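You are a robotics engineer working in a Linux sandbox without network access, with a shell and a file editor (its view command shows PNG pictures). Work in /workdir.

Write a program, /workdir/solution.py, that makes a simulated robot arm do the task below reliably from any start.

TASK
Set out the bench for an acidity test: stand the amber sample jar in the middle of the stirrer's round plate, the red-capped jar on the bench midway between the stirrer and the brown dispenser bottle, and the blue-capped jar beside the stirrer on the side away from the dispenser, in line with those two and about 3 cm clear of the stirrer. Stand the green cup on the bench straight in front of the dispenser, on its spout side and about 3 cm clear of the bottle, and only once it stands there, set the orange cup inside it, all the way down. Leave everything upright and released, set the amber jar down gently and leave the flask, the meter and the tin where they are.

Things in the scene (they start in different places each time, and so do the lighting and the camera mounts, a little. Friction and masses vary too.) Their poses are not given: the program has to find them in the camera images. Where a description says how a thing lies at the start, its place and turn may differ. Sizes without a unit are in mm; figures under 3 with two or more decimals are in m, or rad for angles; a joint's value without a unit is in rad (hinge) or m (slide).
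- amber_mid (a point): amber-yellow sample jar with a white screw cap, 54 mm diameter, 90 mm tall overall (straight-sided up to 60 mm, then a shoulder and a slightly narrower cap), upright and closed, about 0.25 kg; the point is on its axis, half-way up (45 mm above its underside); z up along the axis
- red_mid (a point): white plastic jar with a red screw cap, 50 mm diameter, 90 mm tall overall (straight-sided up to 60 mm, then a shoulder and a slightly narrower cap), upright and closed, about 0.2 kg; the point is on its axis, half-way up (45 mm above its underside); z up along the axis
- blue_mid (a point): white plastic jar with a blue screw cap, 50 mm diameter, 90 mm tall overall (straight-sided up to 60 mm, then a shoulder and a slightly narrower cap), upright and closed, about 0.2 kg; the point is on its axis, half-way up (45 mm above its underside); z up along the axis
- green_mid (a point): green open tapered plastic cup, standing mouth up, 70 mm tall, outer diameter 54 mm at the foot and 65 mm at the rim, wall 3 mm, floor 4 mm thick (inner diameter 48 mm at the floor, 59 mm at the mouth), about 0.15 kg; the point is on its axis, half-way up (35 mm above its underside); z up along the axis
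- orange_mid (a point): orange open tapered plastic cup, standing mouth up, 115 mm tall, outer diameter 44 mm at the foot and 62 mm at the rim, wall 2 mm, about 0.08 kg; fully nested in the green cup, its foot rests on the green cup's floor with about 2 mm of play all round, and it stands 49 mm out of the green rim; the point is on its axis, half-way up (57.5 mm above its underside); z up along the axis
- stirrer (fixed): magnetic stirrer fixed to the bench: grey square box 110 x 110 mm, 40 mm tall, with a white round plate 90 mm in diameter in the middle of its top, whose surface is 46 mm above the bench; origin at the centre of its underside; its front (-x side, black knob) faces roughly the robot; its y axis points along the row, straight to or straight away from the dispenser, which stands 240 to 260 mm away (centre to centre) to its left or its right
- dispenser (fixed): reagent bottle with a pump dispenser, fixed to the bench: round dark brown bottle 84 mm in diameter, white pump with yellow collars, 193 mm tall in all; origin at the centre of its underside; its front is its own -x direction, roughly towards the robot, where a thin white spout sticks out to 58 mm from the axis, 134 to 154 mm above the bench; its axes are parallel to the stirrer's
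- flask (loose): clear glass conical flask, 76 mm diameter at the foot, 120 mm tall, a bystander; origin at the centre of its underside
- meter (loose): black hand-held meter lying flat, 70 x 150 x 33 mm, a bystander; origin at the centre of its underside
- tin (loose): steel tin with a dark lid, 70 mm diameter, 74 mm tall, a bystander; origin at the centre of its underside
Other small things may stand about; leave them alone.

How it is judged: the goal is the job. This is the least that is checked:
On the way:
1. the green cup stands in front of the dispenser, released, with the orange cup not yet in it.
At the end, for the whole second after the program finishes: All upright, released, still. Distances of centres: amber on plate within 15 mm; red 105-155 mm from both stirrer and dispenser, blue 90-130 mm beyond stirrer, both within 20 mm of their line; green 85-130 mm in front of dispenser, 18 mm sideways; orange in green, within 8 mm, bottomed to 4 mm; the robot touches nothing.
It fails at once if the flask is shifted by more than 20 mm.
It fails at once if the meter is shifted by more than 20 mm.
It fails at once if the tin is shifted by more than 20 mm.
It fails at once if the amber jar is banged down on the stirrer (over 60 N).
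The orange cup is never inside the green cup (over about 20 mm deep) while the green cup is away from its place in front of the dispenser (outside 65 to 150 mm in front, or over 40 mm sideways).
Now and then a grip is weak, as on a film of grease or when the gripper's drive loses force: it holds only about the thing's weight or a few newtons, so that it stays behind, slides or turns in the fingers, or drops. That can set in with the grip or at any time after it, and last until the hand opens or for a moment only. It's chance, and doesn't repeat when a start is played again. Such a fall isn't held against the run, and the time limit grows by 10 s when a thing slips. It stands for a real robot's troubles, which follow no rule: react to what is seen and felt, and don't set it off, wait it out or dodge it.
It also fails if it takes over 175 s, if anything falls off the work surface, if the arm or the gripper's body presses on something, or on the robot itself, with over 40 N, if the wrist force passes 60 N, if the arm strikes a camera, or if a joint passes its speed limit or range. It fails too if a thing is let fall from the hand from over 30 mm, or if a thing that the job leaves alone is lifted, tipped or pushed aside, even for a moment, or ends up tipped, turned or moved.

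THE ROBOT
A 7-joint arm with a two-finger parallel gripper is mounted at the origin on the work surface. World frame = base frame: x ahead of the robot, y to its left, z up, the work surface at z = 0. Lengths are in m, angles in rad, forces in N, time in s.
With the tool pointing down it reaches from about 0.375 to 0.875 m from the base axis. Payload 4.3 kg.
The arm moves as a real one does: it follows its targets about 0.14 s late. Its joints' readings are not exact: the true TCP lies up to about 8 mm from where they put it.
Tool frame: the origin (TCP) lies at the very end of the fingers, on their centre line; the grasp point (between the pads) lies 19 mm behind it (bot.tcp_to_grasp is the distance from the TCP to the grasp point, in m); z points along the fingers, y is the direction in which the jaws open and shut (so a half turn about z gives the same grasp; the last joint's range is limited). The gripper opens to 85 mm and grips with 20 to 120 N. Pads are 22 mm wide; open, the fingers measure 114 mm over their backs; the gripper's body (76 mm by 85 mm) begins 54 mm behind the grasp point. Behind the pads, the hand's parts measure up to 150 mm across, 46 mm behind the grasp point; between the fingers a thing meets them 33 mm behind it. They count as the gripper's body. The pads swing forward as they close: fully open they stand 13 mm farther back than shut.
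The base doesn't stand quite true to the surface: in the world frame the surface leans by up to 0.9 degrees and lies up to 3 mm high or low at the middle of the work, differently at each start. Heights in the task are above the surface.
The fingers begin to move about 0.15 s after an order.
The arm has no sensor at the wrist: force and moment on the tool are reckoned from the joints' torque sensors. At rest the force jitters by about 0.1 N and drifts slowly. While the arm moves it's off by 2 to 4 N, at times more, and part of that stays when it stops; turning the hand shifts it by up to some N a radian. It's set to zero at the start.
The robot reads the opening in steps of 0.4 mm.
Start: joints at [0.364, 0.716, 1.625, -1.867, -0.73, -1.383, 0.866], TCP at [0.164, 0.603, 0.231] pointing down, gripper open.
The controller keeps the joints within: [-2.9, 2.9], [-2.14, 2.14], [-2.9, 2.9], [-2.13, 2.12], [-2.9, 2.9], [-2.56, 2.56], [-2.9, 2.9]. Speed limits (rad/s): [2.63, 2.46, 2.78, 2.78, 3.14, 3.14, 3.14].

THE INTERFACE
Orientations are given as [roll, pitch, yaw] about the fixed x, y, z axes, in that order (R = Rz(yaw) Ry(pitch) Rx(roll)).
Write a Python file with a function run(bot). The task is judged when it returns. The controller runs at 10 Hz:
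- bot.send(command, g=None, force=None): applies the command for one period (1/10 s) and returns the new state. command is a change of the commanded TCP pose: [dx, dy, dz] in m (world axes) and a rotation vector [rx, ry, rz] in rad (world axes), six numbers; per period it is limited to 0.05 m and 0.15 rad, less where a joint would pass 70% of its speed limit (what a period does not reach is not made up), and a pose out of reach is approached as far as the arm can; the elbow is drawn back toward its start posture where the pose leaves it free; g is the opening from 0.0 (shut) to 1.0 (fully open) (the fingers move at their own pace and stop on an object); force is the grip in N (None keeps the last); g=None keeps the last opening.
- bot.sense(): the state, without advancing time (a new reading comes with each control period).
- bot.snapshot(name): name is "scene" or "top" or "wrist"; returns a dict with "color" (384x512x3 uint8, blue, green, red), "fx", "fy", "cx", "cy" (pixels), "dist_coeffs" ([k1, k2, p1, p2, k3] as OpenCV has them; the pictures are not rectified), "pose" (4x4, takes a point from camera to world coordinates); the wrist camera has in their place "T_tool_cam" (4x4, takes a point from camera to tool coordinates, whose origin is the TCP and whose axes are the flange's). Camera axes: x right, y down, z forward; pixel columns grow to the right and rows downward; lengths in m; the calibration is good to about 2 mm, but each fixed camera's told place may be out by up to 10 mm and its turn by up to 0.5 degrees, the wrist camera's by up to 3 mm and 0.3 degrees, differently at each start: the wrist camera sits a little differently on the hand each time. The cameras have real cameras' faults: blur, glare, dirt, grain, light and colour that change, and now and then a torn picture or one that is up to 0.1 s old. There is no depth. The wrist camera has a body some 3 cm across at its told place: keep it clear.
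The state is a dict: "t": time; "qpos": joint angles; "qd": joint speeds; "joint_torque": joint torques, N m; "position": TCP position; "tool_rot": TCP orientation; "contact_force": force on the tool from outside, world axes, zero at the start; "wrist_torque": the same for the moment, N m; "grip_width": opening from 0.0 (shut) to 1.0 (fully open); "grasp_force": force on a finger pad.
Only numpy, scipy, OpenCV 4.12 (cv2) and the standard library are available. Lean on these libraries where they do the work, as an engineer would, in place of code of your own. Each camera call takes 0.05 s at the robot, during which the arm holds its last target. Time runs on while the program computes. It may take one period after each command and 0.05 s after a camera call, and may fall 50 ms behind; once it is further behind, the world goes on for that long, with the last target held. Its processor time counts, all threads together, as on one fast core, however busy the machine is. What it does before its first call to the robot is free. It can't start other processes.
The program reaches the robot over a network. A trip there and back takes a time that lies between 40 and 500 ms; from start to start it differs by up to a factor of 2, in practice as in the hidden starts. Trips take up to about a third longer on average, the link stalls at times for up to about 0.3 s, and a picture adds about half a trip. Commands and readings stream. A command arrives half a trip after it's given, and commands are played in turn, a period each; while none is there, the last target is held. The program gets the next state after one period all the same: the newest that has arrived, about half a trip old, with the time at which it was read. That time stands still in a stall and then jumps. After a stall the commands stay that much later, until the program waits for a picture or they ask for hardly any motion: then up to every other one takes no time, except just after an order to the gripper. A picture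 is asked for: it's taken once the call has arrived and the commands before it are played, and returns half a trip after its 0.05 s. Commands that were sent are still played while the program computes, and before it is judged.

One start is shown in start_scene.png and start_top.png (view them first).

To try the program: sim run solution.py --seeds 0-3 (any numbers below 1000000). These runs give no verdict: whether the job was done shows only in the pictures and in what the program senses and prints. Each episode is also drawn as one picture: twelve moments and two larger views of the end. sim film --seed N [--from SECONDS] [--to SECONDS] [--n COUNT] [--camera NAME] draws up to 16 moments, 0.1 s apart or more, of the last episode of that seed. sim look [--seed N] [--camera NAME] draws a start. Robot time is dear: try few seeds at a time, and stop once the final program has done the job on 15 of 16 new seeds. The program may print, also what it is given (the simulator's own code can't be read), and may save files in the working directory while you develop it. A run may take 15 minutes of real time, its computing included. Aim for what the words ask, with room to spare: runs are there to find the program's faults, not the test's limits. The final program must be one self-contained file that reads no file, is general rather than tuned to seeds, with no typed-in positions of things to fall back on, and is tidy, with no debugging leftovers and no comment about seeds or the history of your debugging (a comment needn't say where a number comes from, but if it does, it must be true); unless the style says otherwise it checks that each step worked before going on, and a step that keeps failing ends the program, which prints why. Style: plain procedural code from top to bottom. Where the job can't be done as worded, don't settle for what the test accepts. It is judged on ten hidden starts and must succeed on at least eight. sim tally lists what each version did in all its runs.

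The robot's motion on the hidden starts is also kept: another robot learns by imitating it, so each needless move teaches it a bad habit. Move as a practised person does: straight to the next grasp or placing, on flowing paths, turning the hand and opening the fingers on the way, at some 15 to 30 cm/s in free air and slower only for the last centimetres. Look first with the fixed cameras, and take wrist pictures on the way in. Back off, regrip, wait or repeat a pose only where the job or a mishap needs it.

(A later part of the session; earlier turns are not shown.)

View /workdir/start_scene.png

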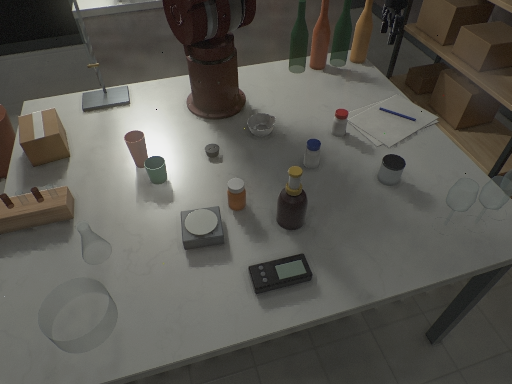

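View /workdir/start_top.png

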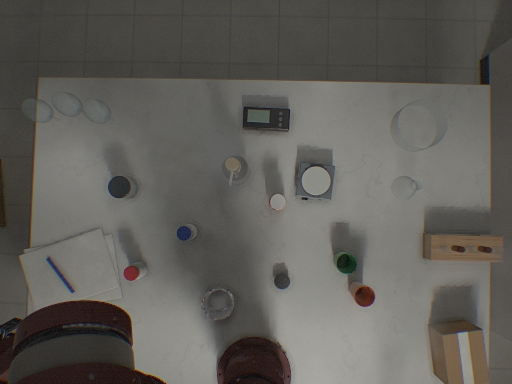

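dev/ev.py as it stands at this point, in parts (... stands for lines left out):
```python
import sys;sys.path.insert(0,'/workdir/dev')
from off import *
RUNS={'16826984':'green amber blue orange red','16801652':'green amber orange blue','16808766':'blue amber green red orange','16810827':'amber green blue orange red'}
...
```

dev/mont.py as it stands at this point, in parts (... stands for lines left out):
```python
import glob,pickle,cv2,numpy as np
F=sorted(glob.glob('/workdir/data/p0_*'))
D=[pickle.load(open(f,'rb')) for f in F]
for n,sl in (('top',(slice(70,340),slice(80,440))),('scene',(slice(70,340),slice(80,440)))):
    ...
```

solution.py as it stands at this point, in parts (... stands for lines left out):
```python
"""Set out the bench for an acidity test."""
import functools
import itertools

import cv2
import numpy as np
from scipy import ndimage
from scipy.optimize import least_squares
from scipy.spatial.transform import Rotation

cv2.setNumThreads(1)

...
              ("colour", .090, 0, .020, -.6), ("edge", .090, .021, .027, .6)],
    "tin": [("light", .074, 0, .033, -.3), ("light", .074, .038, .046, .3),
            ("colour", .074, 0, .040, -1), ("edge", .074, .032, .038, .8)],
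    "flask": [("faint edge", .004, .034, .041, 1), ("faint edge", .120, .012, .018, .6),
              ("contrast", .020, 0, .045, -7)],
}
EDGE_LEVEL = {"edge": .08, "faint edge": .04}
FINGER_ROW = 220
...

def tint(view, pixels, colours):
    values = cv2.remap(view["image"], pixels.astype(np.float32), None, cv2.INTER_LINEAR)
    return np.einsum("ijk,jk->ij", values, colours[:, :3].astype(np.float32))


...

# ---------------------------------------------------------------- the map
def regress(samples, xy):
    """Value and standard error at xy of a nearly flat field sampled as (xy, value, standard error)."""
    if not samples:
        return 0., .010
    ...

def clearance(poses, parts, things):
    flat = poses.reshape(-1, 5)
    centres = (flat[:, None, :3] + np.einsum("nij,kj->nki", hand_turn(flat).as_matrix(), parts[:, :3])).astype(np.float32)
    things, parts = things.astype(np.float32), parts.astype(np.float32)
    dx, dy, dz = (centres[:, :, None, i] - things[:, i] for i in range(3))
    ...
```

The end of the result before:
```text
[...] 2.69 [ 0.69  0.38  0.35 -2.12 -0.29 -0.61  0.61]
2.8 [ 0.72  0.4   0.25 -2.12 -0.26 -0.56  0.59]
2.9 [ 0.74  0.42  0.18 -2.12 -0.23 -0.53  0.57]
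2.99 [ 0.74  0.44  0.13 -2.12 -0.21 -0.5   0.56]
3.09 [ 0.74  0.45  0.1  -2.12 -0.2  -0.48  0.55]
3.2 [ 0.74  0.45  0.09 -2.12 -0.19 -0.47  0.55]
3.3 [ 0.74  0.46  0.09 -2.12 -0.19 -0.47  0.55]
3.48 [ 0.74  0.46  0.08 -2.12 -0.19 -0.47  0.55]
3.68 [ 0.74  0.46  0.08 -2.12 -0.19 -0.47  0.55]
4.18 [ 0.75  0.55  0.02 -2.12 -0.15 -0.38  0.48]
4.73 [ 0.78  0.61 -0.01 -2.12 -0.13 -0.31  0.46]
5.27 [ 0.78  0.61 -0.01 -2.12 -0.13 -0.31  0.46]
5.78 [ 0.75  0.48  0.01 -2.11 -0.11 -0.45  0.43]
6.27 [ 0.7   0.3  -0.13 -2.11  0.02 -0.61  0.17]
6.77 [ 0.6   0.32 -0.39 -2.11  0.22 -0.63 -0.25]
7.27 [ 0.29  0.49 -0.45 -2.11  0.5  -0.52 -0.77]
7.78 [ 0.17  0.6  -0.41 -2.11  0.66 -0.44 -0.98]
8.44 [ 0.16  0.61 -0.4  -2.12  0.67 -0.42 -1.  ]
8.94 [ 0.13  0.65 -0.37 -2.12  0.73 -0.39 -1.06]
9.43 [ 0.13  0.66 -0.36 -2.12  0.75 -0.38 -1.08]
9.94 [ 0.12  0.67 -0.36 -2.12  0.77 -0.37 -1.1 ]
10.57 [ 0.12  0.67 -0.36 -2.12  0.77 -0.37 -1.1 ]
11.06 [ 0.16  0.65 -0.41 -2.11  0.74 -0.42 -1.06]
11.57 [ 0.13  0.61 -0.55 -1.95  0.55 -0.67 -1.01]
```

```bash
cd /workdir; cp solution.py dev/v2.py; cat > solution.py <<'E'
"""Set out the bench for an acidity test.

The fixed cameras give a first map of the bench. Each thing is then picked from above and set down
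by touch, with a wrist picture on the way in to each grasp and each placing. A thing that slips out
of the hand is looked for, stood up again if it fell over, and picked anew.

A hand pose is [x, y, z, yaw, tilt] of the TCP. The wrist camera sits on the side that yaw points
to, and a positive tilt leans the top of the hand to that side. A thing's pose is its foot (the
centre of its underside) and its turn (a rotation matrix whose last column is its axis).
"""
import functools
import itertools

import cv2
import numpy as np
from scipy import ndimage
from scipy.optimize import least_squares
from scipy.spatial.transform import Rotation

cv2.setNumThreads(1)

# ---------------------------------------------------------------- the things
LOOSE = ("amber", "red", "blue", "green", "orange")
HEIGHT = {"amber": .090, "red": .090, "blue": .090, "green": .070, "orange": .115}
FOOT_WIDTH = {"amber": .054, "red": .050, "blue": .050, "green": .054, "orange": .044}
WIDTH = {"amber": .054, "red": .050, "blue": .050, "green": .065, "orange": .062}
PLATE_HEIGHT = .046
CUP_FLOOR = .004
BLUE_BEYOND = .055 + .030 + .025      # half the stirrer, the gap, half the jar
GREEN_AHEAD = .042 + .030 + .0325     # half the bottle, the gap, half the cup

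# How far the fingertips reach below the top of a standing thing.
GRIP_DEPTH = {"amber": .045, "red": .045, "blue": .045, "green": .030, "orange": .030}
# The green cup is held with the hand leaning back, which keeps hand and camera off the dispenser.
GRIP_TILT = {"green": np.radians(-8)}
# How far from its foot a lying thing is gripped.
LYING_GRIP = {"amber": .056, "red": .056, "blue": .056, "green": .048, "orange": .092}

# The room each thing takes, as upright cylinders: (ahead, along the row, radius, bottom, top).
BULK = {
    **{name: [(0, 0, WIDTH[name] / 2, 0, HEIGHT[name])] for name in LOOSE},
    "tin": [(0, 0, .035, 0, .074)],
    "flask": [(0, 0, .038, 0, .040), (0, 0, .030, .040, .080), (0, 0, .020, .080, .120)],
    "stirrer": [(0, 0, .056, 0, .046)] + [(a, b, .022, 0, .040) for a in (-.04, .04) for b in (-.04, .04)],
    "dispenser": [(0, 0, .042, 0, .115), (0, 0, .024, .115, .193),
                  (.035, 0, .008, .134, .154), (.052, 0, .006, .134, .154)],
}

# ---------------------------------------------------------------- how they look
HUES = {"red": (357, 13), "orange": (18, 13), "amber": (25, 14), "yellow": (52, 16),    # middle, spread in degrees
        "green": (125, 45), "blue": (226, 22), "colour": (0, 1e4)}
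# For the fixed cameras, level rings round a thing's axis: (feature, height, inner radius, outer radius, weight).
LOOKS = {
    "dispenser": [("yellow", .193, 0, .018, .8), ("yellow", .193, .024, .034, -.4),
                  ("light", .080, .026, .040, -.3), ("light", .080, .046, .056, .3),
                  ("edge", .193, .014, .020, .3)],
    "stirrer": [("light", .046, 0, .042, 1), ("light", .046, .047, .056, -1),
                ("colour", .046, 0, .050, -1), ("edge", .046, .042, .048, .6)],
    "blue": [("blue", .088, 0, .021, 1), ("blue", .088, .027, .036, -.8)],
    "green": [("green", .070, 0, .031, .7), ("green", .070, .036, .046, -.4),
              ("green", 0, 0, .025, .4), ("green", 0, .030, .040, -.2)],
    "red": [("red", .088, 0, .021, 1), ("red", .088, .027, .036, -.8), ("colour", .020, 0, .020, -.2)],
    "orange": [("orange", .115, 0, .030, .7), ("orange", .115, .034, .044, -.4), ("orange", .055, 0, .025, .3),
               ("orange", 0, 0, .020, .2), ("orange", 0, .026, .036, -.2)],
    "amber": [("amber", 0, 0, .025, .5), ("amber", .030, .036, .050, -.8), ("amber", .055, .020, .028, .6),
              ("colour", .090, 0, .020, -.6), ("edge", .090, .021, .027, .6)],
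    "tin": [("light", .074, 0, .033, -.3), ("light", .074, .038, .046, .3),
            ("colour", .074, 0, .040, -1), ("edge", .074, .032, .038, .8)],
    "flask": [("faint edge", .004, .034, .041, 1), ("faint edge", .120, .012, .018, .6),
              ("contrast", .020, 0, .045, -7)],
}
EDGE_LEVEL = {"edge": .08, "faint edge": .04}
CELL = .004
GRID = np.stack(np.meshgrid(np.arange(.2, .84, CELL), np.arange(-.6, .6, CELL), indexing="ij"), -1)

# Mixes of blue, green and red that fall off across an outline; a last entry of 1 accepts a rise too.
RED, BLUE, GREEN, ORANGE, YELLOW, WHITE, ANY = np.array(
    [[-.5, -.5, 1, 0], [1, -.5, -.5, 0], [-.5, 1, -.5, 0], [-1, 0, 1, 0], [-1, .5, .5, 0],
     [.33, .33, .33, 0], [1, 0, 0, 1]], np.float32)
# For outline fits, cone pieces from the top down: (bottom, its radius, top, its radius, colour).
PARTS = {
    "amber": [(.076, .024, .090, .024, ANY), (0, .026, .060, .0265, ORANGE)],
    "red": [(.0895, .022, .090, .022, RED), (.076, .022, .090, .022, RED), (0, .025, .060, .025, ANY)],
    "blue": [(.0895, .022, .090, .022, BLUE), (.076, .022, .090, .022, BLUE), (0, .025, .060, .025, ANY)],
    "green": [(.0695, .0325, .070, .0325, GREEN), (0, .027, .070, .0325, GREEN)],
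    "orange": [(.1145, .031, .115, .031, ORANGE), (0, .022, .115, .031, ORANGE)],
    "stirrer": [(.0455, .045, .046, .045, WHITE)],
    "dispenser": [(.186, .017, .193, .017, YELLOW), (.118, .0225, .132, .0225, YELLOW)],
}
COLOUR_HEIGHT = {"amber": .035, "red": .084, "blue": .084, "green": .040, "orange": .065}   # middle of the coloured part
FINGER_ROW = 220      # below this row of a wrist picture, dark pixels are taken for the hand

# ---------------------------------------------------------------- the robot
# The open hand, its wrist and its camera as cylinders in the tool frame: (x, y, z, radius, half height).
HAND = np.array([(0, side * y, z, radius, half) for side in (-1, 1)
                 for y, z, radius, half in ((.046, -.025, .014, .020), (.056, -.068, .020, .022))]
                + [(0, 0, z, .041, .015) for z in (-.088, -.118, -.148)]
                + [(0, 0, -.230, .050, .065), (.070, -.005, -.143, .020, .020)])
WRIST_TO_TCP, SHOULDER_HEIGHT = .373, .365
# Near the base the elbow swings round: the wrist's distance from the shoulder, and the most joint 3 can then be.
ELBOW_SWING = ([.33, .372, .443, .50, .545, .58, .60], [-.8, -.4, 0, .4, .8, 1.2, 1.6])
YAW_RANGE = (-1.5, 2.)      # about the bearing from the base; keeps the last joint in its range
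PERIOD = .1
OPENING = .085
GRIP_FORCE = 20
CRUISE, VERTICAL, BRAKING = .27, .16, .4
TURN_RATE, TILT_RATE, ELBOW_RATE = 1.1, .6, 1.25
BLEND = np.array([1, 3, 4, 3, 1]) / 12
UP = np.array([0, 0, 1, 0, 0])
UPRIGHT = np.eye(3)
ATTEMPTS = 5


class StepFailed(Exception):
    """A step did not work; the hand is empty and the step may be tried again."""


class JobFailed(Exception):
    """The job cannot go on."""


# ---------------------------------------------------------------- pictures
def tool_pose(state):
    pose = np.eye(4)
    pose[:3, :3] = Rotation.from_euler("xyz", state["tool_rot"]).as_matrix()
    pose[:3, 3] = state["position"]
    return pose


def make_view(shot, state):
    """A rectified picture, balanced so that the bench is white, with its projection from the world."""
    tool = tool_pose(state)
    pose = shot["pose"] if "pose" in shot else tool @ shot["T_tool_cam"]
    lens = np.array([[shot["fx"], 0, shot["cx"]], [0, shot["fy"], shot["cy"]], [0, 0, 1]])
    image = cv2.undistort(shot["color"], lens, np.asarray(shot["dist_coeffs"])).astype(np.float32)
    pixels = image[::6, ::6].reshape(-1, 3) + 1
    pixels = pixels[pixels.mean(1) >= np.median(pixels.mean(1))]
    white = np.median(pixels / pixels.mean(1, keepdims=True), 0) * np.median(pixels.mean(1))
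    image = cv2.GaussianBlur(cv2.transform(image, np.diag(1 / white)), (0, 0), .8)
    hidden = np.zeros(image.shape[:2], np.uint8)
    if "T_tool_cam" in shot:
        hidden[FINGER_ROW:] = cv2.inRange(image[FINGER_ROW:], (0, 0, 0), (.3, .3, .3))
    return {"image": image, "hidden": hidden, "matrix": lens @ np.linalg.inv(pose)[:3], "tool": tool}


def look(arm, camera):
    before = arm["bot"].sense()
    shot = arm["bot"].snapshot(camera)
    state = dict(arm["bot"].sense())
    back = .05 / max(state["t"] - before["t"], .05)      # the picture is a little older than the reading
    state["position"] = state["position"] + back * (before["position"] - state["position"])
    return make_view(shot, state)


def project(view, points):
    pixels = points @ view["matrix"][:, :3].T + view["matrix"][:, 3]
    return pixels[..., :2] / pixels[..., 2:]


def back_project(view, pixel, z):
    point = np.linalg.solve(view["matrix"] @ [[1, 0, 0], [0, 1, 0], [0, 0, z], [0, 0, 1]], [*pixel, 1])
    return np.r_[point[:2] / point[2], z]


def feature_maps(view):
    hue, saturation, value = cv2.split(cv2.cvtColor(view["image"], cv2.COLOR_BGR2HSV))
    vivid = np.clip((saturation * value / (value + .1) - .04) / .2, 0, 1)
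    hue = (hue / 2).astype(np.uint8)
    maps = {}
    for name, (middle, spread) in HUES.items():
        away = (np.arange(256) * 2 + 1 - middle + 180) % 360 - 180
        maps[name] = vivid * cv2.LUT(hue, np.exp(-.5 * (away / spread) ** 2).astype(np.float32))
    light = cv2.log(cv2.cvtColor(view["image"], cv2.COLOR_BGR2GRAY) + .1)
    maps["light"] = maps["edge"] = maps["faint edge"] = light
    maps["contrast"] = np.clip(cv2.magnitude(cv2.Sobel(light, -1, 1, 0), cv2.Sobel(light, -1, 0, 1)) - .35, 0, 1)
    return maps


# ---------------------------------------------------------------- fitting outlines
def outline(view, name, foot, turn):
    """Points of the thing's outline in its own frame, with their outward normals in the picture and their colours."""
    angles = np.linspace(0, 2 * np.pi, 48, endpoint=False)
    circle = np.c_[np.cos(angles), np.sin(angles), np.zeros(48)]
    found, in_front = [], []
    for z0, r0, z1, r1, colour in PARTS[name]:
        rings = np.vstack([r0 * circle + [0, 0, z0], r1 * circle + [0, 0, z1]])
        pixels = project(view, foot + rings @ turn.T).astype(np.float32)
        hull = cv2.convexHull(pixels, returnPoints=False)[:, 0]
        hull = np.r_[hull, hull[0]]
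        along = np.r_[0, np.cumsum(np.linalg.norm(np.diff(pixels[hull], axis=0), axis=1))]
        even = np.linspace(0, along[-1], 64, endpoint=False)
        points = np.stack([np.interp(even, along, column) for column in rings[hull].T], 1)
        border = project(view, foot + points @ turn.T)
        tangents = np.roll(border, -1, 0) - np.roll(border, 1, 0)
        normals = tangents[:, ::-1] * [1, -1] / np.linalg.norm(tangents, axis=1, keepdims=True)
        shown = [all(cv2.pointPolygonTest(other, tuple(at), True) < -2 for other in in_front) for at in border]
        found.append((points[shown], normals[shown], np.tile(colour, (sum(shown), 1))))
        in_front.append(pixels[hull])
    return [np.vstack(column) for column in zip(*found)]


def sample(image, pixels):
    return cv2.remap(image, pixels.astype(np.float32), None, cv2.INTER_LINEAR, borderMode=cv2.BORDER_REPLICATE)


def colour_fall(view, pixels, across, colours):
    """How much of each colour is lost from just inside to just outside the pixels."""
    change = sample(view["image"], pixels - across) - sample(view["image"], pixels + across)
    fall = np.einsum("ijk,jk->ij", change, colours[:, :3])
    return np.where(colours[:, 3], np.abs(fall), fall)


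def shifts_within(x, y, step=.002):
    axes = [np.arange(-round(reach / step), round(reach / step) + 1) * step for reach in (x, y, 0)]
    return np.stack(np.meshgrid(*axes), -1).reshape(-1, 3)


def search_outline(view, name, foot, turn, shifts):
    """The shifted foot whose outline lies best on edges, and its score."""
    points, normals, colours = outline(view, name, foot, turn)
    pixels = project(view, foot + shifts[:, None] + points @ turn.T)
    shown = sample(view["hidden"], pixels + 2.5 * normals) == 0
    scores = (shown * np.tanh(colour_fall(view, pixels, 2.5 * normals, colours) / .25)).mean(1)
    return foot + shifts[scores.argmax()], scores.max()


def fit_outline(view, name, foot, turn, z_doubt, hinge=np.zeros(3)):
    """Refine a pose, turning only about hinge. Returns foot, turn and the share of the outline found."""
    z_guess = foot[2]

    def moved(change):
        return foot + change[:3] / 1000, Rotation.from_rotvec(hinge * change[3] / 50).as_matrix() @ turn

    def misfit(change):
        new_foot, new_turn = moved(change)
        across = ((project(view, new_foot + points @ new_turn.T) - edges) * normals).sum(1)
        return np.r_[across, .5 * (new_foot[2] - z_guess) / z_doubt, .01 * change]

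    def loss(squares):
        """Cauchy loss on the edges, plain squares on the priors."""
        robust = np.arange(len(squares)) < len(points)
        slope = 1 / (1 + squares * robust)
        return np.array([np.where(robust, np.log1p(squares), squares), slope, -robust.astype(float) * slope ** 2])

    for reach in (5, 3, 2.5):
        points, normals, colours = outline(view, name, foot, turn)
        count = len(points)
        pixels = project(view, foot + points @ turn.T)
        offsets = np.arange(-reach, reach + .01, .25)
        fall = colour_fall(view, pixels + offsets[:, None, None] * normals, normals, colours)
        strength, at = fall.max(0), fall.argmax(0)
        weights = np.clip(fall - .6 * strength, 1e-9, None)
        edges = pixels + (offsets @ weights / weights.sum(0))[:, None] * normals
        clear = ((at > 0) & (at < len(offsets) - 1) & (strength > max(.025, .2 * np.percentile(strength, 80)))
                 & (sample(view["hidden"], (edges + 3 * normals)[None])[0] == 0))
        points, normals, edges = points[clear], normals[clear], edges[clear]
        result = least_squares(misfit, np.zeros(4), loss=loss, f_scale=.7, ftol=1e-3, max_nfev=15)
        foot, turn = moved(result.x)
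    return foot, turn, np.sum(np.abs(result.fun[:len(points)]) < 1.2) / count


def find_standing(view, name, guess, reach, z_doubt):
    """The foot of a thing standing within reach of the guess, and the share of its outline found."""
    start, _ = search_outline(view, name, guess, UPRIGHT, shifts_within(reach, reach))
    foot, _, support = fit_outline(view, name, start, UPRIGHT, z_doubt)
    return foot, support


# ---------------------------------------------------------------- the first look
@functools.cache
def ring_kernels(inner, outer):
    """A ring's mean, and the two filters that answer to edges running along it."""
    size = int(outer / CELL) + 1
    x, y = np.mgrid[-size:size + 1, -size:size + 1]
    radius, angle = np.hypot(x, y), 2 * np.arctan2(y, x)
    ring = np.clip(outer / CELL - radius + .5, 0, 1)
    if inner:
        ring *= np.clip(radius - inner / CELL + .5, 0, 1)
    return [(ring * wave / ring.sum()).astype(np.float32) for wave in (1, np.cos(angle), np.sin(angle))]


def likeness(view, maps, name):
    """For each cell of GRID, how much the picture looks as if the thing stood there."""
    total = 0
    for feature, z, inner, outer, weight in LOOKS[name]:
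        to_bench = np.array([[0, CELL, GRID[0, 0, 0]], [CELL, 0, GRID[0, 0, 1]], [0, 0, z], [0, 0, 1]])
        plan = cv2.warpPerspective(maps[feature], view["matrix"] @ to_bench, GRID.shape[1::-1],
                                   flags=cv2.INTER_LINEAR | cv2.WARP_INVERSE_MAP, borderMode=cv2.BORDER_REPLICATE)
        ring, cosine, sine = ring_kernels(inner, outer)
        if feature in EDGE_LEVEL:
            gx, gy = cv2.Sobel(plan, -1, 0, 1), cv2.Sobel(plan, -1, 1, 0)
            power = gx * gx + gy * gy + EDGE_LEVEL[feature] ** 2
            total += weight * (cv2.filter2D((gx * gx - gy * gy) / power, -1, cosine)
                               + cv2.filter2D(2 * gx * gy / power, -1, sine))
        else:
            total += weight * cv2.filter2D(plan, -1, ring)
    return total


def peak(scores):
    return np.unravel_index(np.argmax(scores), scores.shape)


def find_all(views, maps):
    """Where everything stands as the top camera has it, and how sure that is."""
    above, aslant = ({name: likeness(views[camera], maps[camera], name) for name in LOOKS} for camera in ("top", "scene"))
    slack, agreement = 9, 0       # the two cameras may disagree by this many cells
    for name in ("red", "blue", "green", "orange", "stirrer", "dispenser"):
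        i, j = peak(above[name] + ndimage.maximum_filter(aslant[name], 2 * slack - 1))
        agreement += np.pad(aslant[name], slack)[i:i + 2 * slack + 1, j:j + 2 * slack + 1]
    shift = slack - np.array(peak(agreement))
    free = np.linalg.norm(GRID, axis=2) > .36
    places, sureness = {}, {}
    for label in [*LOOKS, "flask 2"]:      # glass is hard to see, so its two likeliest places are both avoided
        name = label.split()[0]
        scores = above[name] + np.roll(ndimage.maximum_filter(aslant[name], 3), shift, (0, 1))
        cell = peak(np.where(free, scores, -np.inf))
        free &= np.linalg.norm(GRID - GRID[cell], axis=2) > .065
        places[label], sureness[label] = GRID[cell], scores[cell]
        if name in PARTS:
            foot, support = find_standing(views["top"], name, np.r_[GRID[cell], 0], .010, 1e-4)
            if support > .5:
                places[label] = foot[:2]
    return places, sureness


def survey(arm):
    """The first map of the bench."""
    for _ in range(ATTEMPTS):
        views = {camera: look(arm, camera) for camera in ("top", "scene")}
        maps = {camera: feature_maps(view) for camera, view in views.items()}
        places, sureness = find_all(views, maps)
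        unsure = [name for name in PARTS if sureness[name] < .45]
        if abs(np.linalg.norm(places["stirrer"] - places["dispenser"]) - .25) > .02:
            unsure.append("the row")
        if not unsure:
            return {"surveyed": places, "first maps": maps, "measured": {}, "shifts": [], "heights": [], "done": set()}
    raise JobFailed(f"the fixed cameras cannot make out {', '.join(unsure)}")


# ---------------------------------------------------------------- the map
def regress(samples, xy):
    """Value and standard error at xy of a nearly flat field sampled as (xy, value, standard error)."""
    if not samples:
        return 0., .006
    at, values, errors = (np.array(column) for column in zip(*samples))
    at = np.vstack([at, xy]) - at.mean(0)
    apart = np.linalg.norm(at[:, None] - at, axis=2)
    kernel = .015 ** 2 + .010 ** 2 * at @ at.T + .001 ** 2 * np.exp(-.5 * (apart / .2) ** 2)
    weights = np.linalg.solve(kernel[:-1, :-1] + np.diag(errors ** 2), kernel[-1, :-1])
    return weights @ values, np.sqrt(kernel[-1, -1] - weights @ kernel[-1, :-1])


def on_bench(world, xy):
    return np.r_[xy, regress(world["heights"], xy)[0]]


def place_of(world, name):
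    """A thing's foot: as the wrist camera measured it, else the survey corrected by what was measured."""
    if name in world["measured"]:
        return world["measured"][name]
    xy = world["surveyed"][name]
    return on_bench(world, xy + regress(world["shifts"], xy)[0])


def note_place(world, name, foot):
    if name not in world["measured"]:
        xy = world["surveyed"][name]
        world["shifts"].append((xy, foot[:2] - xy, .002))
    world["measured"][name] = foot


def row_axes(world):
    """Unit vectors from the dispenser to the stirrer, and out of their fronts."""
    along = world["surveyed"]["stirrer"] - world["surveyed"]["dispenser"]
    along /= np.linalg.norm(along)
    across = np.array([-along[1], along[0]])
    return along, -across * np.sign(across @ world["surveyed"]["dispenser"])


def spot_for(world, name):
    """Where a thing's foot belongs."""
    stirrer, dispenser = place_of(world, "stirrer")[:2], place_of(world, "dispenser")[:2]
    along, ahead = row_axes(world)
    if name == "amber":
        return on_bench(world, stirrer) + [0, 0, PLATE_HEIGHT]
    if name == "red":
        return on_bench(world, (stirrer + dispenser) / 2)
    if name == "blue":
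        return on_bench(world, stirrer + BLUE_BEYOND * along)
    if name == "orange" and "green" in world["done"]:
        return place_of(world, "green") + [0, 0, CUP_FLOOR]
    return on_bench(world, dispenser + GREEN_AHEAD * ahead)


def in_place(world, name):
    error = place_of(world, name) - spot_for(world, name)
    return np.linalg.norm(error[:2]) < (.008 if name == "orange" else .010) and abs(error[2]) < .008


def obstacles(world, but=None, only=None):
    """The known things as upright cylinders: (x, y, z, radius, half height)."""
    along, ahead = row_axes(world)
    rows = []
    for label in only or world["surveyed"]:
        if label != but:
            foot = place_of(world, label)
            rows += [(*(foot[:2] + a * ahead + b * along), foot[2] + (z0 + z1) / 2, radius, (z1 - z0) / 2)
                     for a, b, radius, z0, z1 in BULK[label.split()[0]]]
    return np.array(rows)


# ---------------------------------------------------------------- planning
def hand_turn(poses):
    poses = np.asarray(poses, float)
    return Rotation.from_euler("ZYX", np.stack([poses[..., 3], poses[..., 4], np.full(poses.shape[:-1], np.pi)], -1))


def hand_pose(held, foot, yaw):
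    """The hand pose that puts the held thing's foot at the given point."""
    pose = np.r_[0, 0, 0, yaw, held["tilt"]]
    pose[:3] = foot - hand_turn(pose).apply(held["foot"])
    return pose


def bearing(point):
    return np.arctan2(point[1], point[0])


def wrist_of(poses):
    return poses[..., :3] - hand_turn(poses).apply([0, 0, WRIST_TO_TCP])


def hand_with(held):
    """HAND with the held thing, drawn longer in case it slides down."""
    if held is None:
        return HAND
    name = held["name"]
    return np.vstack([HAND, [*(held["foot"] + held["turn"][:, 2] * (HEIGHT[name] / 2 - .005)),
                             WIDTH[name] / 2, HEIGHT[name] / 2 + .005]])


def clearance(poses, parts, things):
    """For each pose, the least gap between the hand's parts and the things."""
    flat = poses.reshape(-1, 5)
    centres = flat[:, None, :3] + np.einsum("nij,kj->nki", hand_turn(flat).as_matrix(), parts[:, :3])
    centres, parts, things = (array.astype(np.float32) for array in (centres, parts, things))
    dx, dy, dz = (centres[:, :, None, i] - things[:, i] for i in range(3))
    gaps = np.maximum(np.sqrt(dx * dx + dy * dy) - parts[:, 3:4] - things[:, 3],
                      np.abs(dz) - parts[:, 4:5] - things[:, 4])
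    return gaps.min((1, 2)).reshape(poses.shape[:-1])


def room_above(poses, parts, things, rise):
    """For each pose, the least gap on the way straight down to it."""
    return clearance(np.array(poses)[:, None] + np.linspace(0, rise, 5)[:, None] * UP, parts, things).min(1)


def choose_yaw(arm, world, held, foot):
    """The yaw that leaves the hand room at this place with the least turning."""
    now, out = arm["pose"][3], bearing(foot)
    yaws = out + np.r_[np.clip(now - out, *YAW_RANGE), np.linspace(*YAW_RANGE, 29)]
    room = room_above([hand_pose(held, foot, yaw) for yaw in yaws], HAND, obstacles(world, but=held["name"]), .09)
    cost = (np.clip(.030 - room, 0, None) / .008) ** 2 + np.abs(yaws - now) + .5 * np.abs(yaws - out)
    return yaws[cost.argmin()]


def choose_route(start, goal, parts, things):
    """The shortest, lowest arc between two poses that keeps clear of the things and of the base."""
    share = (1 - np.cos(np.linspace(0, np.pi, 28)))[:, None] / 2
    arch = np.sin(np.pi * share)
    chord = goal - start
    side = np.r_[-chord[1], chord[0], 0, 0, 0]
    routes = np.array([start + share * chord + bow * arch * side + lift * np.sqrt(arch) * UP
                       for bow in (0, -.1, .1, -.2, .2, -.3, .3) for lift in (0, .025, .05, .08, .11, .15)])
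    pieces = np.linalg.norm(np.gradient(routes[..., :3], axis=1), axis=2)
    room = clearance(routes, parts, things)
    cramped = np.clip(.42 - np.linalg.norm(routes[..., :2], axis=2), 0, None)
    toll = 1 + 2 * routes[..., 2] + (np.clip(.030 - room, 0, None) / .010) ** 2 + 100 * (room < .008) + (cramped / .03) ** 2
    return routes[np.argmin((pieces * toll).sum(1))]


def choose_order(world, start):
    """The order with the least empty travel in which each spot is free when its turn comes."""
    source = {name: place_of(world, name)[:2] for name in LOOSE}
    target = {name: spot_for(world, name)[:2] for name in LOOSE}

    def cost(order):
        total, at = .3 * (order[0] != "amber"), start      # amber first shows the bench's height at the row
        for i, name in enumerate(order):
            total += np.linalg.norm(source[name] - at)
            at = target[name]
            total += sum(100 * max(0, .09 - np.linalg.norm(source[other] - at)) for other in order[i + 1:])
        return total

    return min((order for order in itertools.permutations(LOOSE) if order.index("green") < order.index("orange")), key=cost)


# ---------------------------------------------------------------- moving
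def step(arm, pose, grip=None):
    """Command a pose for one period, and make up half of any motion the arm still owes."""
    change = np.r_[pose[:3] - arm["pose"][:3], (hand_turn(pose) * hand_turn(arm["pose"]).inv()).as_rotvec()]
    extra = np.clip(arm["owed"] / 2, -arm["most"], arm["most"])
    arm.update(pose=pose.copy(), speed=pose - arm["pose"], owed=arm["owed"] - extra)
    return arm["bot"].send(change + extra, g=grip, force=None if grip is None else GRIP_FORCE)


def hold(arm, periods, grip=None):
    for i in range(periods):
        state = step(arm, arm["pose"], None if i else grip)
    return state


def brake(arm):
    speed = arm["speed"]
    for share in (.7, .4, .15):
        step(arm, arm["pose"] + share * speed)


def shortfall(arm):
    """The commanded pose less the measured one, as a shift and a rotation vector."""
    state = arm["bot"].sense()
    turn = hand_turn(arm["pose"]) * Rotation.from_euler("xyz", state["tool_rot"]).inv()
    return np.r_[arm["pose"][:3] - state["position"], turn.as_rotvec()]


def make_up_shortfall(arm, tolerance):
    """If the arm has stopped off its pose (the controller drops motion it can't reach), bring it there."""
    for _ in range(4):
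        error = shortfall(arm)
        if np.linalg.norm(error[:2]) < tolerance and abs(error[2]) < .006 and np.linalg.norm(error[3:]) < .025:
            return
        print("   shortfall", np.round(error * 1e3, 1))
        hold(arm, 3)
        arm["owed"] = shortfall(arm)
        print("   owed", np.round(arm["owed"] * 1e3, 1))
        hold(arm, 5 + int(np.max(np.abs(arm["owed"]) / arm["most"])))
    raise JobFailed("the arm does not reach the pose it is sent to")


def move(arm, legs, stop=None):
    """Follow (pose, speed) legs with rounded corners. Returns False if stop(state) cut the move short."""
    poses = np.array([arm["pose"]] + [pose for pose, _ in legs])
    change = np.diff(poses, axis=0)
    span = np.linalg.norm(wrist_of(poses) - [0, 0, SHOULDER_HEIGHT], axis=1)
    elbow = np.minimum(np.interp(span, *ELBOW_SWING), arm["bot"].sense()["qpos"][2] + .5)
    times = np.max([np.linalg.norm(change[:, :3], axis=1) / [speed for _, speed in legs],
                    np.abs(change[:, 3]) / TURN_RATE + np.abs(change[:, 4]) / TILT_RATE,
                    -np.diff(elbow) / ELBOW_RATE], axis=0)
    times = np.r_[0, np.cumsum(times + 1e-6)]
    pad = len(BLEND) - 1
    clock = np.arange(1 - pad, np.ceil(times[-1] / PERIOD) + pad + 1) * PERIOD
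    for pose in np.stack([np.convolve(np.interp(clock, times, column), BLEND, "valid") for column in poses.T], 1):
        state = step(arm, pose)
        if stop and stop(state):
            return False
    return True


def raised(arm):
    """The pose straight above the present one at which the fingers are clear of what they last gripped."""
    return arm["pose"] + max(0, arm["clear"] - arm["pose"][2]) * UP


def is_empty(held, state):
    return state["grip_width"] * OPENING < FOOT_WIDTH[held["name"]] - .012


def travel(arm, world, goal, held=None):
    """Rise, sweep to the goal and come to rest there for a picture."""
    start = raised(arm)
    route = choose_route(start, goal, hand_with(held), obstacles(world, but=held and held["name"]))
    pieces = np.linalg.norm(np.diff(route[:, :3], axis=0), axis=1)
    speeds = np.clip(np.sqrt(2 * BRAKING * (np.cumsum(pieces[::-1])[::-1] - pieces / 2)), .03, CRUISE)
    arm["clear"] = 0
    if not move(arm, [(start, VERTICAL), *zip(route[1:], speeds)], held and functools.partial(is_empty, held)):
        brake(arm)
        raise StepFailed("it slipped out of the hand")
    hold(arm, 1)


def reach_down(arm, grasp):
    """Bring the open fingers down round a thing."""
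    drop = arm["pose"][2] - grasp[2]
    rest = arm["bot"].sense()["contact_force"][2]
    arm["clear"] = arm["pose"][2] - .020
    if not move(arm, [(grasp + (drop - .022) * UP, VERTICAL), (grasp + .012 * UP, VERTICAL), (grasp, .06)],
                lambda state: state["contact_force"][2] - rest > 12):
        step(arm, arm["pose"] + .025 * UP)
        raise StepFailed("the hand struck something on the way down")


def await_grip(arm, held):
    """Wait for the closing fingers to meet the thing."""
    for _ in range(15):
        state = hold(arm, 1)
        if state["grasp_force"] > 5 or is_empty(held, state):
            break
    print("   grip", round(state["t"], 1), round(state["grip_width"] * 85, 1), round(state["grasp_force"], 1), np.round(held["foot"] * 1e3, 1), np.round(shortfall(arm) * 1e3, 1))
    if is_empty(held, state) or state["grip_width"] * OPENING > WIDTH[held["name"]] + .006:
        raise StepFailed("the fingers did not close on it")
    arm["owed"] = shortfall(arm) * [1, 1, 0, 1, 1, 1]


def lower(arm, held, down, early, late):
    """Lower the held thing to the pose down, creeping from early above it to late below it until it touches.

    Returns how far above that pose it was felt to touch, or None.
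    """
    creep = np.clip(early, .003, .005)
    lifts = [arm["bot"].sense()["contact_force"][2]] * 4

    def felt(state):
        lifts.append(state["contact_force"][2])
        creeping = state["position"][2] < down[2] + early + .001
        return lifts[-1] - np.median(lifts[-6:-1]) > (3 if creeping else 6) or is_empty(held, state)

    aligned = max(arm["pose"][2] - down[2] - .010, early + .010)
    touched = not move(arm, [(down + aligned * UP, .08), (down + (early + .008) * UP, .12), (down + early * UP, .04),
                             (down - late * UP, creep)], felt)
    state = arm["bot"].sense()
    print("   touch", round(state["t"], 1), touched, np.round((state["position"] - down[:3]) * 1e3, 1), "early", round(early * 1e3, 1), np.round(np.array(lifts[-4:]) - lifts[-5], 1), "yaw", round(down[3], 2))
    if is_empty(held, state):
        raise StepFailed("it slipped out of the hand")
    return state["position"][2] - down[2] if touched else None


def release(arm, held):
    """Take the load off, open the hand and return where the thing's foot should now be."""
    state = arm["bot"].sense()
    foot = (tool_pose(state) @ np.r_[held["foot"], 1])[:3]
    step(arm, arm["pose"] + (state["position"][2] + .001 - arm["pose"][2]) * UP, grip=1)
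    arm["clear"] = foot[2] + HEIGHT[held["name"]] + .020
    for i in range(15):
        if hold(arm, 1)["grip_width"] * OPENING > WIDTH[held["name"]] + .005 and i:
            return foot
    raise JobFailed("the hand does not open")


# ---------------------------------------------------------------- picking and placing
def to_tool(view, foot, turn):
    back = view["tool"][:3, :3].T
    return back @ (foot - view["tool"][:3, 3]), back @ turn


def from_tool(view, held):
    axes = view["tool"][:3, :3]
    return axes @ held["foot"] + view["tool"][:3, 3], axes @ held["turn"]


def sight(arm, name, guess, reach, z_doubt, enough=.4):
    """A standing thing's foot from the wrist camera, or None; a second picture is taken if the first fails."""
    for _ in range(2):
        view = look(arm, "wrist")
        foot, support = find_standing(view, name, guess, reach, z_doubt)
        print("   sight", name, np.round(guess * 1e3), np.round((foot - guess) * 1e3, 1), round(support, 2))
        if support > enough:
            return foot
    return None


def pick(arm, world, name):
    """Grip a standing thing from above. Returns how it sits in the hand."""
    tilt = GRIP_TILT.get(name, 0)
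    turn = hand_turn([0, 0, 0, 0, tilt]).inv().as_matrix()
    held = {"name": name, "tilt": tilt, "turn": turn, "foot": [0, 0, -GRIP_DEPTH[name]] - HEIGHT[name] * turn[:, 2]}
    guess = place_of(world, name)
    yaw = choose_yaw(arm, world, held, guess)
    travel(arm, world, hand_pose(held, guess, yaw) + (GRIP_DEPTH[name] + .035) * UP)
    foot = sight(arm, name, guess, .032, regress(world["heights"], guess[:2])[1] / 3, enough=.5)
    if foot is None:
        raise StepFailed("it is not standing where it was seen")
    make_up_shortfall(arm, .006)
    reach_down(arm, hand_pose(held, foot, yaw))

    hold(arm, 1, grip=0)
    view = look(arm, "wrist")       # taken in the moment before the fingers begin to move
    close, support = find_standing(view, name, foot, .006, .010)
    print("   near", np.round((close - foot) * 1e3, 1), round(support, 2), "z", round(close[2] * 1e3, 1), "pred", np.round(np.array(regress(world["heights"], close[:2])) * 1e3, 1))
    if support > .35:
        foot = close
        if name not in world["measured"]:
            world["heights"].append((foot[:2], foot[2], .001))
    note_place(world, name, foot)
    held["foot"], _ = to_tool(view, foot, UPRIGHT)
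    await_grip(arm, held)
    arm["clear"] = foot[2] + HEIGHT[name] + .015
    return held


def check_hold(view, held):
    """Update how the thing sits in the hand. Returns how far it has slid down."""
    name, jaws = held["name"], view["tool"][:3, 1]
    foot, turn = from_tool(view, held)
    shifts = np.array([side * jaws - [0, 0, slide] for side in np.arange(-.005, .0051, .001) for slide in np.arange(0, .04, .001)])
    found, _ = search_outline(view, name, foot, turn, shifts)
    slide = foot[2] - found[2]
    fitted, turned, support = fit_outline(view, name, found, turn, .0005, jaws)
    print("   in hand", round(slide * 1e3, 1), np.round((found - foot) @ view["tool"][:3, :3] * 1e3, 1), np.round((fitted - found) @ view["tool"][:3, :3] * 1e3, 1), round(np.degrees(Rotation.from_matrix(turned @ turn.T).as_rotvec() @ jaws), 1), round(support, 2))
    if support > .4:
        found[:2] = fitted[:2]
    if slide < .0025:
        found[2], slide = foot[2], 0
    held["foot"], _ = to_tool(view, found, turn)
    return slide


def check_target(view, world, name):
    """Measure what the held thing goes on, in or beside, if the picture shows it."""
    if name == "orange":
        guess = place_of(world, "green")
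        foot, support = find_standing(view, "green", guess, .008, .0001)
        print("   green", np.round((foot - guess) * 1e3, 1), round(support, 2))
        if support > .35:
            note_place(world, "green", np.r_[foot[:2], guess[2]])
    elif name != "green":
        guess = place_of(world, "stirrer")
        foot, support = find_standing(view, "stirrer", guess, .018, .010)
        print("   stirrer", np.round((foot - guess) * 1e3, 1), round(support, 2))
        if support > .45:
            world["heights"].append((foot[:2], foot[2], .0015))
            note_place(world, "stirrer", foot)


def put(arm, world, held):
    """Carry the held thing to its spot, set it down by touch and check that it stands there."""
    name = held["name"]
    spot = spot_for(world, name)
    yaw = choose_yaw(arm, world, held, spot)
    rise = (HEIGHT["green"] + .022 if name == "orange" else .040) * UP
    for _ in range(3):
        travel(arm, world, hand_pose(held, spot, yaw) + rise, held)
        view = look(arm, "wrist")
        slide = check_hold(view, held)
        check_target(view, world, name)
        make_up_shortfall(arm, .003 if name == "orange" else .006)
        spot = spot_for(world, name)
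        early = .001 + 1.5 * regress(world["heights"], spot[:2])[1] + (.002 if slide else 0)
        touch = lower(arm, held, hand_pose(held, spot, yaw), early, early + .004 + slide)
        if touch is None or touch < early + (.003 if name == "orange" else .008):
            break
        print(f"{name}: touched {touch * 1000:.0f} mm too soon, lifting it to look again")
        arm["clear"] = (hand_pose(held, spot, yaw) + rise)[2]
        step(arm, arm["pose"] + (arm["bot"].sense()["position"][2] - arm["pose"][2]) * UP)
    else:
        raise JobFailed(f"{name} does not go down on its spot")

    expected = release(arm, held)
    foot = sight(arm, name, expected, .010, .003, enough=.35)
    if foot is None:
        world["measured"][name] = expected
        raise StepFailed("it is not seen standing after the release")
    if touch is not None and not slide and name in ("red", "blue", "green"):
        foot[2] = expected[2]
        world["heights"].append((foot[:2], foot[2], .001))
    world["measured"][name] = foot
    print("   placed", name, np.round((foot - spot_for(world, name)) * 1e3, 1))
    if not in_place(world, name):
        raise StepFailed("it stands off its spot")


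# ---------------------------------------------------------------- after a mishap
def colour_patches(view, world, name, old=None):
    """Middles of the patches of a thing's colour that nothing else accounts for, nearest the hand first."""
    mask = (feature_maps(view)[name] > .4).astype(np.uint8)
    if old is not None:
        mask[cv2.dilate(old, np.ones((3, 3))) > .3] = 0
    if name in ("red", "orange", "amber"):
        angles = np.linspace(0, 2 * np.pi, 16)
        for x, y, z, radius, half in obstacles(world, but=name, only=("red", "orange", "amber", "dispenser")):
            rim = np.c_[x + (radius + .004) * np.cos(angles), y + (radius + .004) * np.sin(angles)]
            points = np.vstack([np.c_[rim, np.full(16, z + side * half)] for side in (-1, 1)])
            if (points @ view["matrix"][2, :3] + view["matrix"][2, 3]).min() > .02:
                cv2.fillConvexPoly(mask, cv2.convexHull(project(view, points).astype(np.int32)), 0)
    _, _, stats, middles = cv2.connectedComponentsWithStats(cv2.morphologyEx(mask, cv2.MORPH_OPEN, np.ones((3, 3))))
    patches = []
    for count, middle in zip(stats[1:, cv2.CC_STAT_AREA], middles[1:]):
        point = back_project(view, middle, .04)
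        area = count * np.linalg.norm(back_project(view, middle + [1, 0], .04) - point) ** 2
        if 2e-4 < area < 150e-4 and .3 < np.linalg.norm(point[:2]) < .88:
            patches.append((np.linalg.norm(point[:2] - view["tool"][:2, 3]), middle))
    return [middle for _, middle in sorted(patches, key=lambda patch: patch[0])[:3]]


def lying_turn(name, heading):
    slope = np.arctan((WIDTH[name] - FOOT_WIDTH[name]) / 2 / HEIGHT[name])
    return Rotation.from_euler("ZY", [heading, np.pi / 2 - slope]).as_matrix()


def recognise(view, world, name):
    """The foot and turn of a thing that stands or lies anywhere in a wrist picture, or None."""
    best = (.45, None)
    for pixel in colour_patches(view, world, name):
        xy = back_project(view, pixel, .04)[:2]
        level = on_bench(world, xy)[2]
        if np.linalg.norm(xy - place_of(world, "stirrer")[:2]) < .055:
            level += PLATE_HEIGHT
        lying = [(level + FOOT_WIDTH[name] / 2, lying_turn(name, heading)) for heading in np.radians(np.arange(0, 360, 15))]
        for poses, hinge in (([(level, UPRIGHT)], np.zeros(3)), (lying, UPRIGHT[2])):
            tries = []
            for z, turn in poses:
                offset = COLOUR_HEIGHT[name] * turn[:, 2]
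                foot = back_project(view, pixel, z + offset[2]) - offset
                tries.append((*search_outline(view, name, foot, turn, shifts_within(.018, .018, .003)), turn))
            for foot, _, turn in sorted(tries, key=lambda t: -t[1])[:3]:
                foot, turn, support = fit_outline(view, name, foot, turn, .0005, hinge)
                score = support * search_outline(view, name, foot, turn, np.zeros((1, 3)))[1]
                print("   recognise", np.round(foot * 1e3), np.round(turn[:, 2], 2), round(support, 2), round(score, 2))
                if support > .5 and (best[1] is None or score > best[0]):
                    best = (score, (foot, turn))
    return best[1]


def overlook(arm, world, xy):
    """A wrist picture from high above a point of the bench."""
    yaw = bearing(xy) + np.clip(arm["pose"][3] - bearing(xy), -1, 1)
    xy = xy * np.clip(np.linalg.norm(xy), .42, .82) / np.linalg.norm(xy)
    goal = np.r_[xy - .03 * np.array([np.cos(yaw), np.sin(yaw)]), .17, yaw, 0]
    if clearance(goal[None], HAND, obstacles(world))[0] < .03:
        goal[2] = .24
    travel(arm, world, goal)
    return look(arm, "wrist")


def find_again(arm, world, name):
    """Look for a thing: under the hand, then with the scene camera, then from the top with the arm aside."""
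    view = look(arm, "wrist")
    found = recognise(view, world, name)
    for camera in ("scene", "top"):
        if found:
            break
        if camera == "top":
            travel(arm, world, arm["home"])
        fixed = look(arm, camera)
        for pixel in colour_patches(fixed, world, name, world["first maps"][camera][name]):
            view = overlook(arm, world, back_project(fixed, pixel, .04)[:2])
            found = recognise(view, world, name)
            if found:
                break
    if not found:
        view = overlook(arm, world, place_of(world, name)[:2])
        found = recognise(view, world, name)
    if not found:
        raise StepFailed("it is nowhere to be seen")
    world["measured"][name] = found[0]
    return found


def reachable(pose):
    """Whether the wrist is within reach, and not so far in behind the fingers that the arm straightens at it."""
    wrist = np.linalg.norm(wrist_of(pose)[:2])
    return max(.38, np.linalg.norm(pose[:2]) - .04) < wrist < .80 and YAW_RANGE[0] < pose[3] - bearing(pose) < YAW_RANGE[1]


def grip_lying(arm, world, name, foot, turn):
    """Grip a lying thing, with the hand leaning 45 degrees to its top if there is room, else from above."""
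    axis = turn[:, 2]
    options = []
    for lean, side, laps in itertools.product((np.pi / 4, 0), (1, -1), (-1, 0, 1)):
        pose = np.r_[0, 0, 0, bearing(side * axis) + 2 * np.pi * laps, side * lean]
        middle = foot + axis * (LYING_GRIP[name] if lean else .45 * HEIGHT[name])
        pose[:3] = middle + hand_turn(pose).apply([0, 0, .013])
        room = room_above([pose], HAND, obstacles(world, but=name), .09)[0]
        if reachable(pose) and room > (.012 if lean else 0):
            options.append((abs(pose[3] - bearing(pose)) - 10 * lean, side, lean, pose))
    if not options:
        raise JobFailed(f"{name} lies where the hand cannot get at it")
    _, side, lean, grasp = min(options, key=lambda option: option[0])
    print("   grip lying", np.round(grasp, 3))
    travel(arm, world, grasp + .075 * UP)
    view = look(arm, "wrist")
    seen, _ = search_outline(view, name, foot, turn, shifts_within(.016, .016))
    seen, seen_turn, support = fit_outline(view, name, seen, turn, .0005, UPRIGHT[2])
    print("   lying again", np.round((seen - foot) * 1e3, 1), np.round(seen_turn[:, 2] - axis, 2), round(support, 2))
    if support < .3:
        raise StepFailed("it has rolled on")
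    shift = np.r_[(seen + LYING_GRIP[name] * (seen_turn[:, 2] - axis) - foot)[:2], 0]
    grasp[:3] += shift
    make_up_shortfall(arm, .005)
    reach_down(arm, grasp)
    back = hand_turn(grasp).inv()
    held = {"name": name, "foot": back.apply(foot + shift - grasp[:3]), "turn": back.as_matrix() @ turn,
            "tilt": side * (lean - np.arccos(axis[2])) if lean else 0}
    hold(arm, 2, grip=0)
    await_grip(arm, held)
    arm["clear"] = grasp[2] + .08
    return held


def choose_free_pose(arm, world, held):
    """A pose nearby at which to stand the held thing down, or to lay it so that it can be stood up next."""
    name, standing = held["name"], held["tilt"] != 0
    poses = []
    for radius, angle in itertools.product((.48, .54, .60, .66), bearing(arm["pose"]) + np.arange(-.6, .61, .15)):
        if abs(angle) < .9:
            foot = on_bench(world, radius * np.array([np.cos(angle), np.sin(angle)]))
            foot[2] += 0 if standing else FOOT_WIDTH[name] / 2
            poses += [hand_pose(held, foot, angle + yaw) for yaw in (-1.45, -1.2, -.6, 0, .6, 1.2, 1.45, 1.65, 1.9)]
    if standing:
        poses = np.array([pose for pose in poses if reachable(pose)])
        leaning = poses
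    else:
        side = np.sign(held["turn"][0, 2])
        poses = np.array([pose for pose in poses if reachable(np.r_[pose[:4], side * np.pi / 4])
                          and side * np.cos(pose[3] - bearing(pose)) > .15])
        leaning = poses + [0, 0, 0, 0, side * np.pi / 4]
    things = obstacles(world, but=name)
    room = np.minimum(room_above(poses, hand_with(held), things, .09), room_above(leaning, HAND, things, .09))
    cost = ((np.clip(.045 - room, 0, None) / .010) ** 2 + 5 * np.linalg.norm(poses[:, :2] - arm["pose"][:2], axis=1)
            + .5 * np.abs(poses[:, 3] - arm["pose"][3]))
    return poses[cost.argmin()]


def turn_fallen(arm, world, name, foot, turn):
    """Stand a lying thing up on a free spot, or else lay it there facing so that this can be done next."""
    held = grip_lying(arm, world, name, foot, turn)
    down = choose_free_pose(arm, world, held)
    print("   free pose", np.round(down, 3))
    travel(arm, world, down + .05 * UP, held)
    view = look(arm, "wrist")
    make_up_shortfall(arm, .008)
    lower(arm, held, down, .006, .010)
    world["measured"][name] = release(arm, held)


def recover(arm, world, name):
    """Open the hand, find the thing and see to it that it stands."""
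    hold(arm, 1, grip=1)
    for _ in range(4):
        arm["clear"] = max(arm["clear"], .135)
        if arm["pose"][4] and abs(arm["pose"][4]) > .2:
            overlook(arm, world, place_of(world, name)[:2])
        else:
            move(arm, [(raised(arm), VERTICAL)])
        foot, turn = find_again(arm, world, name)
        if turn[2, 2] > .9:
            return
        print(f"{name}: it has fallen over")
        turn_fallen(arm, world, name, foot, turn)
    raise StepFailed("it does not stay upright")


# ---------------------------------------------------------------- the job
def set_out(arm, world, name):
    """Bring one thing to its spot, starting afresh after each mishap."""
    for attempt in range(ATTEMPTS):
        try:
            if attempt:
                recover(arm, world, name)
            if not (attempt and in_place(world, name)):
                put(arm, world, pick(arm, world, name))
            world["done"].add(name)
            return
        except StepFailed as why:
            print(f"{name}: {why}")
    raise JobFailed(f"{name} could not be set out in {ATTEMPTS} attempts")


def run(bot):
    state = bot.sense()
    pose = np.r_[state["position"], state["tool_rot"][2], 0]
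    arm = {"bot": bot, "pose": pose, "home": pose, "speed": np.zeros(5), "owed": np.zeros(6), "clear": 0,
           "most": np.array([.008, .008, .008, .04, .04, .04])}
    try:
        world = survey(arm)
        for name in choose_order(world, pose[:2]):
            set_out(arm, world, name)
    except JobFailed as why:
        print(f"Stopped: {why}.")
        return
    move(arm, [(raised(arm) + .020 * UP, VERTICAL)])
    print("The bench is set out.")
E
cat > dev/ev2.py <<'E'
import sys;sys.path.insert(0,'/workdir/dev')
from ev import *
T=[]
for r,name,W in DATA:
    if len(W)<4:continue
    n,s=find_standing(W[1],name,nominal2(W[1],name),.012,.01) if 0 else (None,0)
    tilt=GRIP_TILT.get(name,0);turn=hand_turn([0,0,0,0,tilt]).inv().as_matrix()
    h={"name":name,"tilt":tilt,"turn":turn,"foot":[0,0,-GRIP_DEPTH[name]]-HEIGHT[name]*turn[:,2]}
    n,s=find_standing(W[1],name,from_tool(W[1],h)[0],.012,.01);h['foot'],_=to_tool(W[1],n,UPRIGHT)
    print(r,name,round(s,2),end='');check_hold(W[2],h);T.append(tile(W[2],name,*from_tool(W[2],h),1.6))
save(T)
D=[pickle.load(open(f,'rb')) for f in sorted(__import__('glob').glob('/workdir/data/p0_*'))]
for d in D:
    P=[]
    for k in '01':
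        V={c:make_view(d[c+k],d['state']) for c in('top','scene')};p,su=find_all(V,{c:feature_maps(v) for c,v in V.items()});P.append(p)
    print(np.array([np.linalg.norm(P[0][n]-P[1][n])*1e3 for n in p]),'%.2f'%min(su[n] for n in PARTS),'%.1f'%(1e3*np.linalg.norm(p['stirrer']-p['dispenser'])))
E
python3 dev/ev2.py
```

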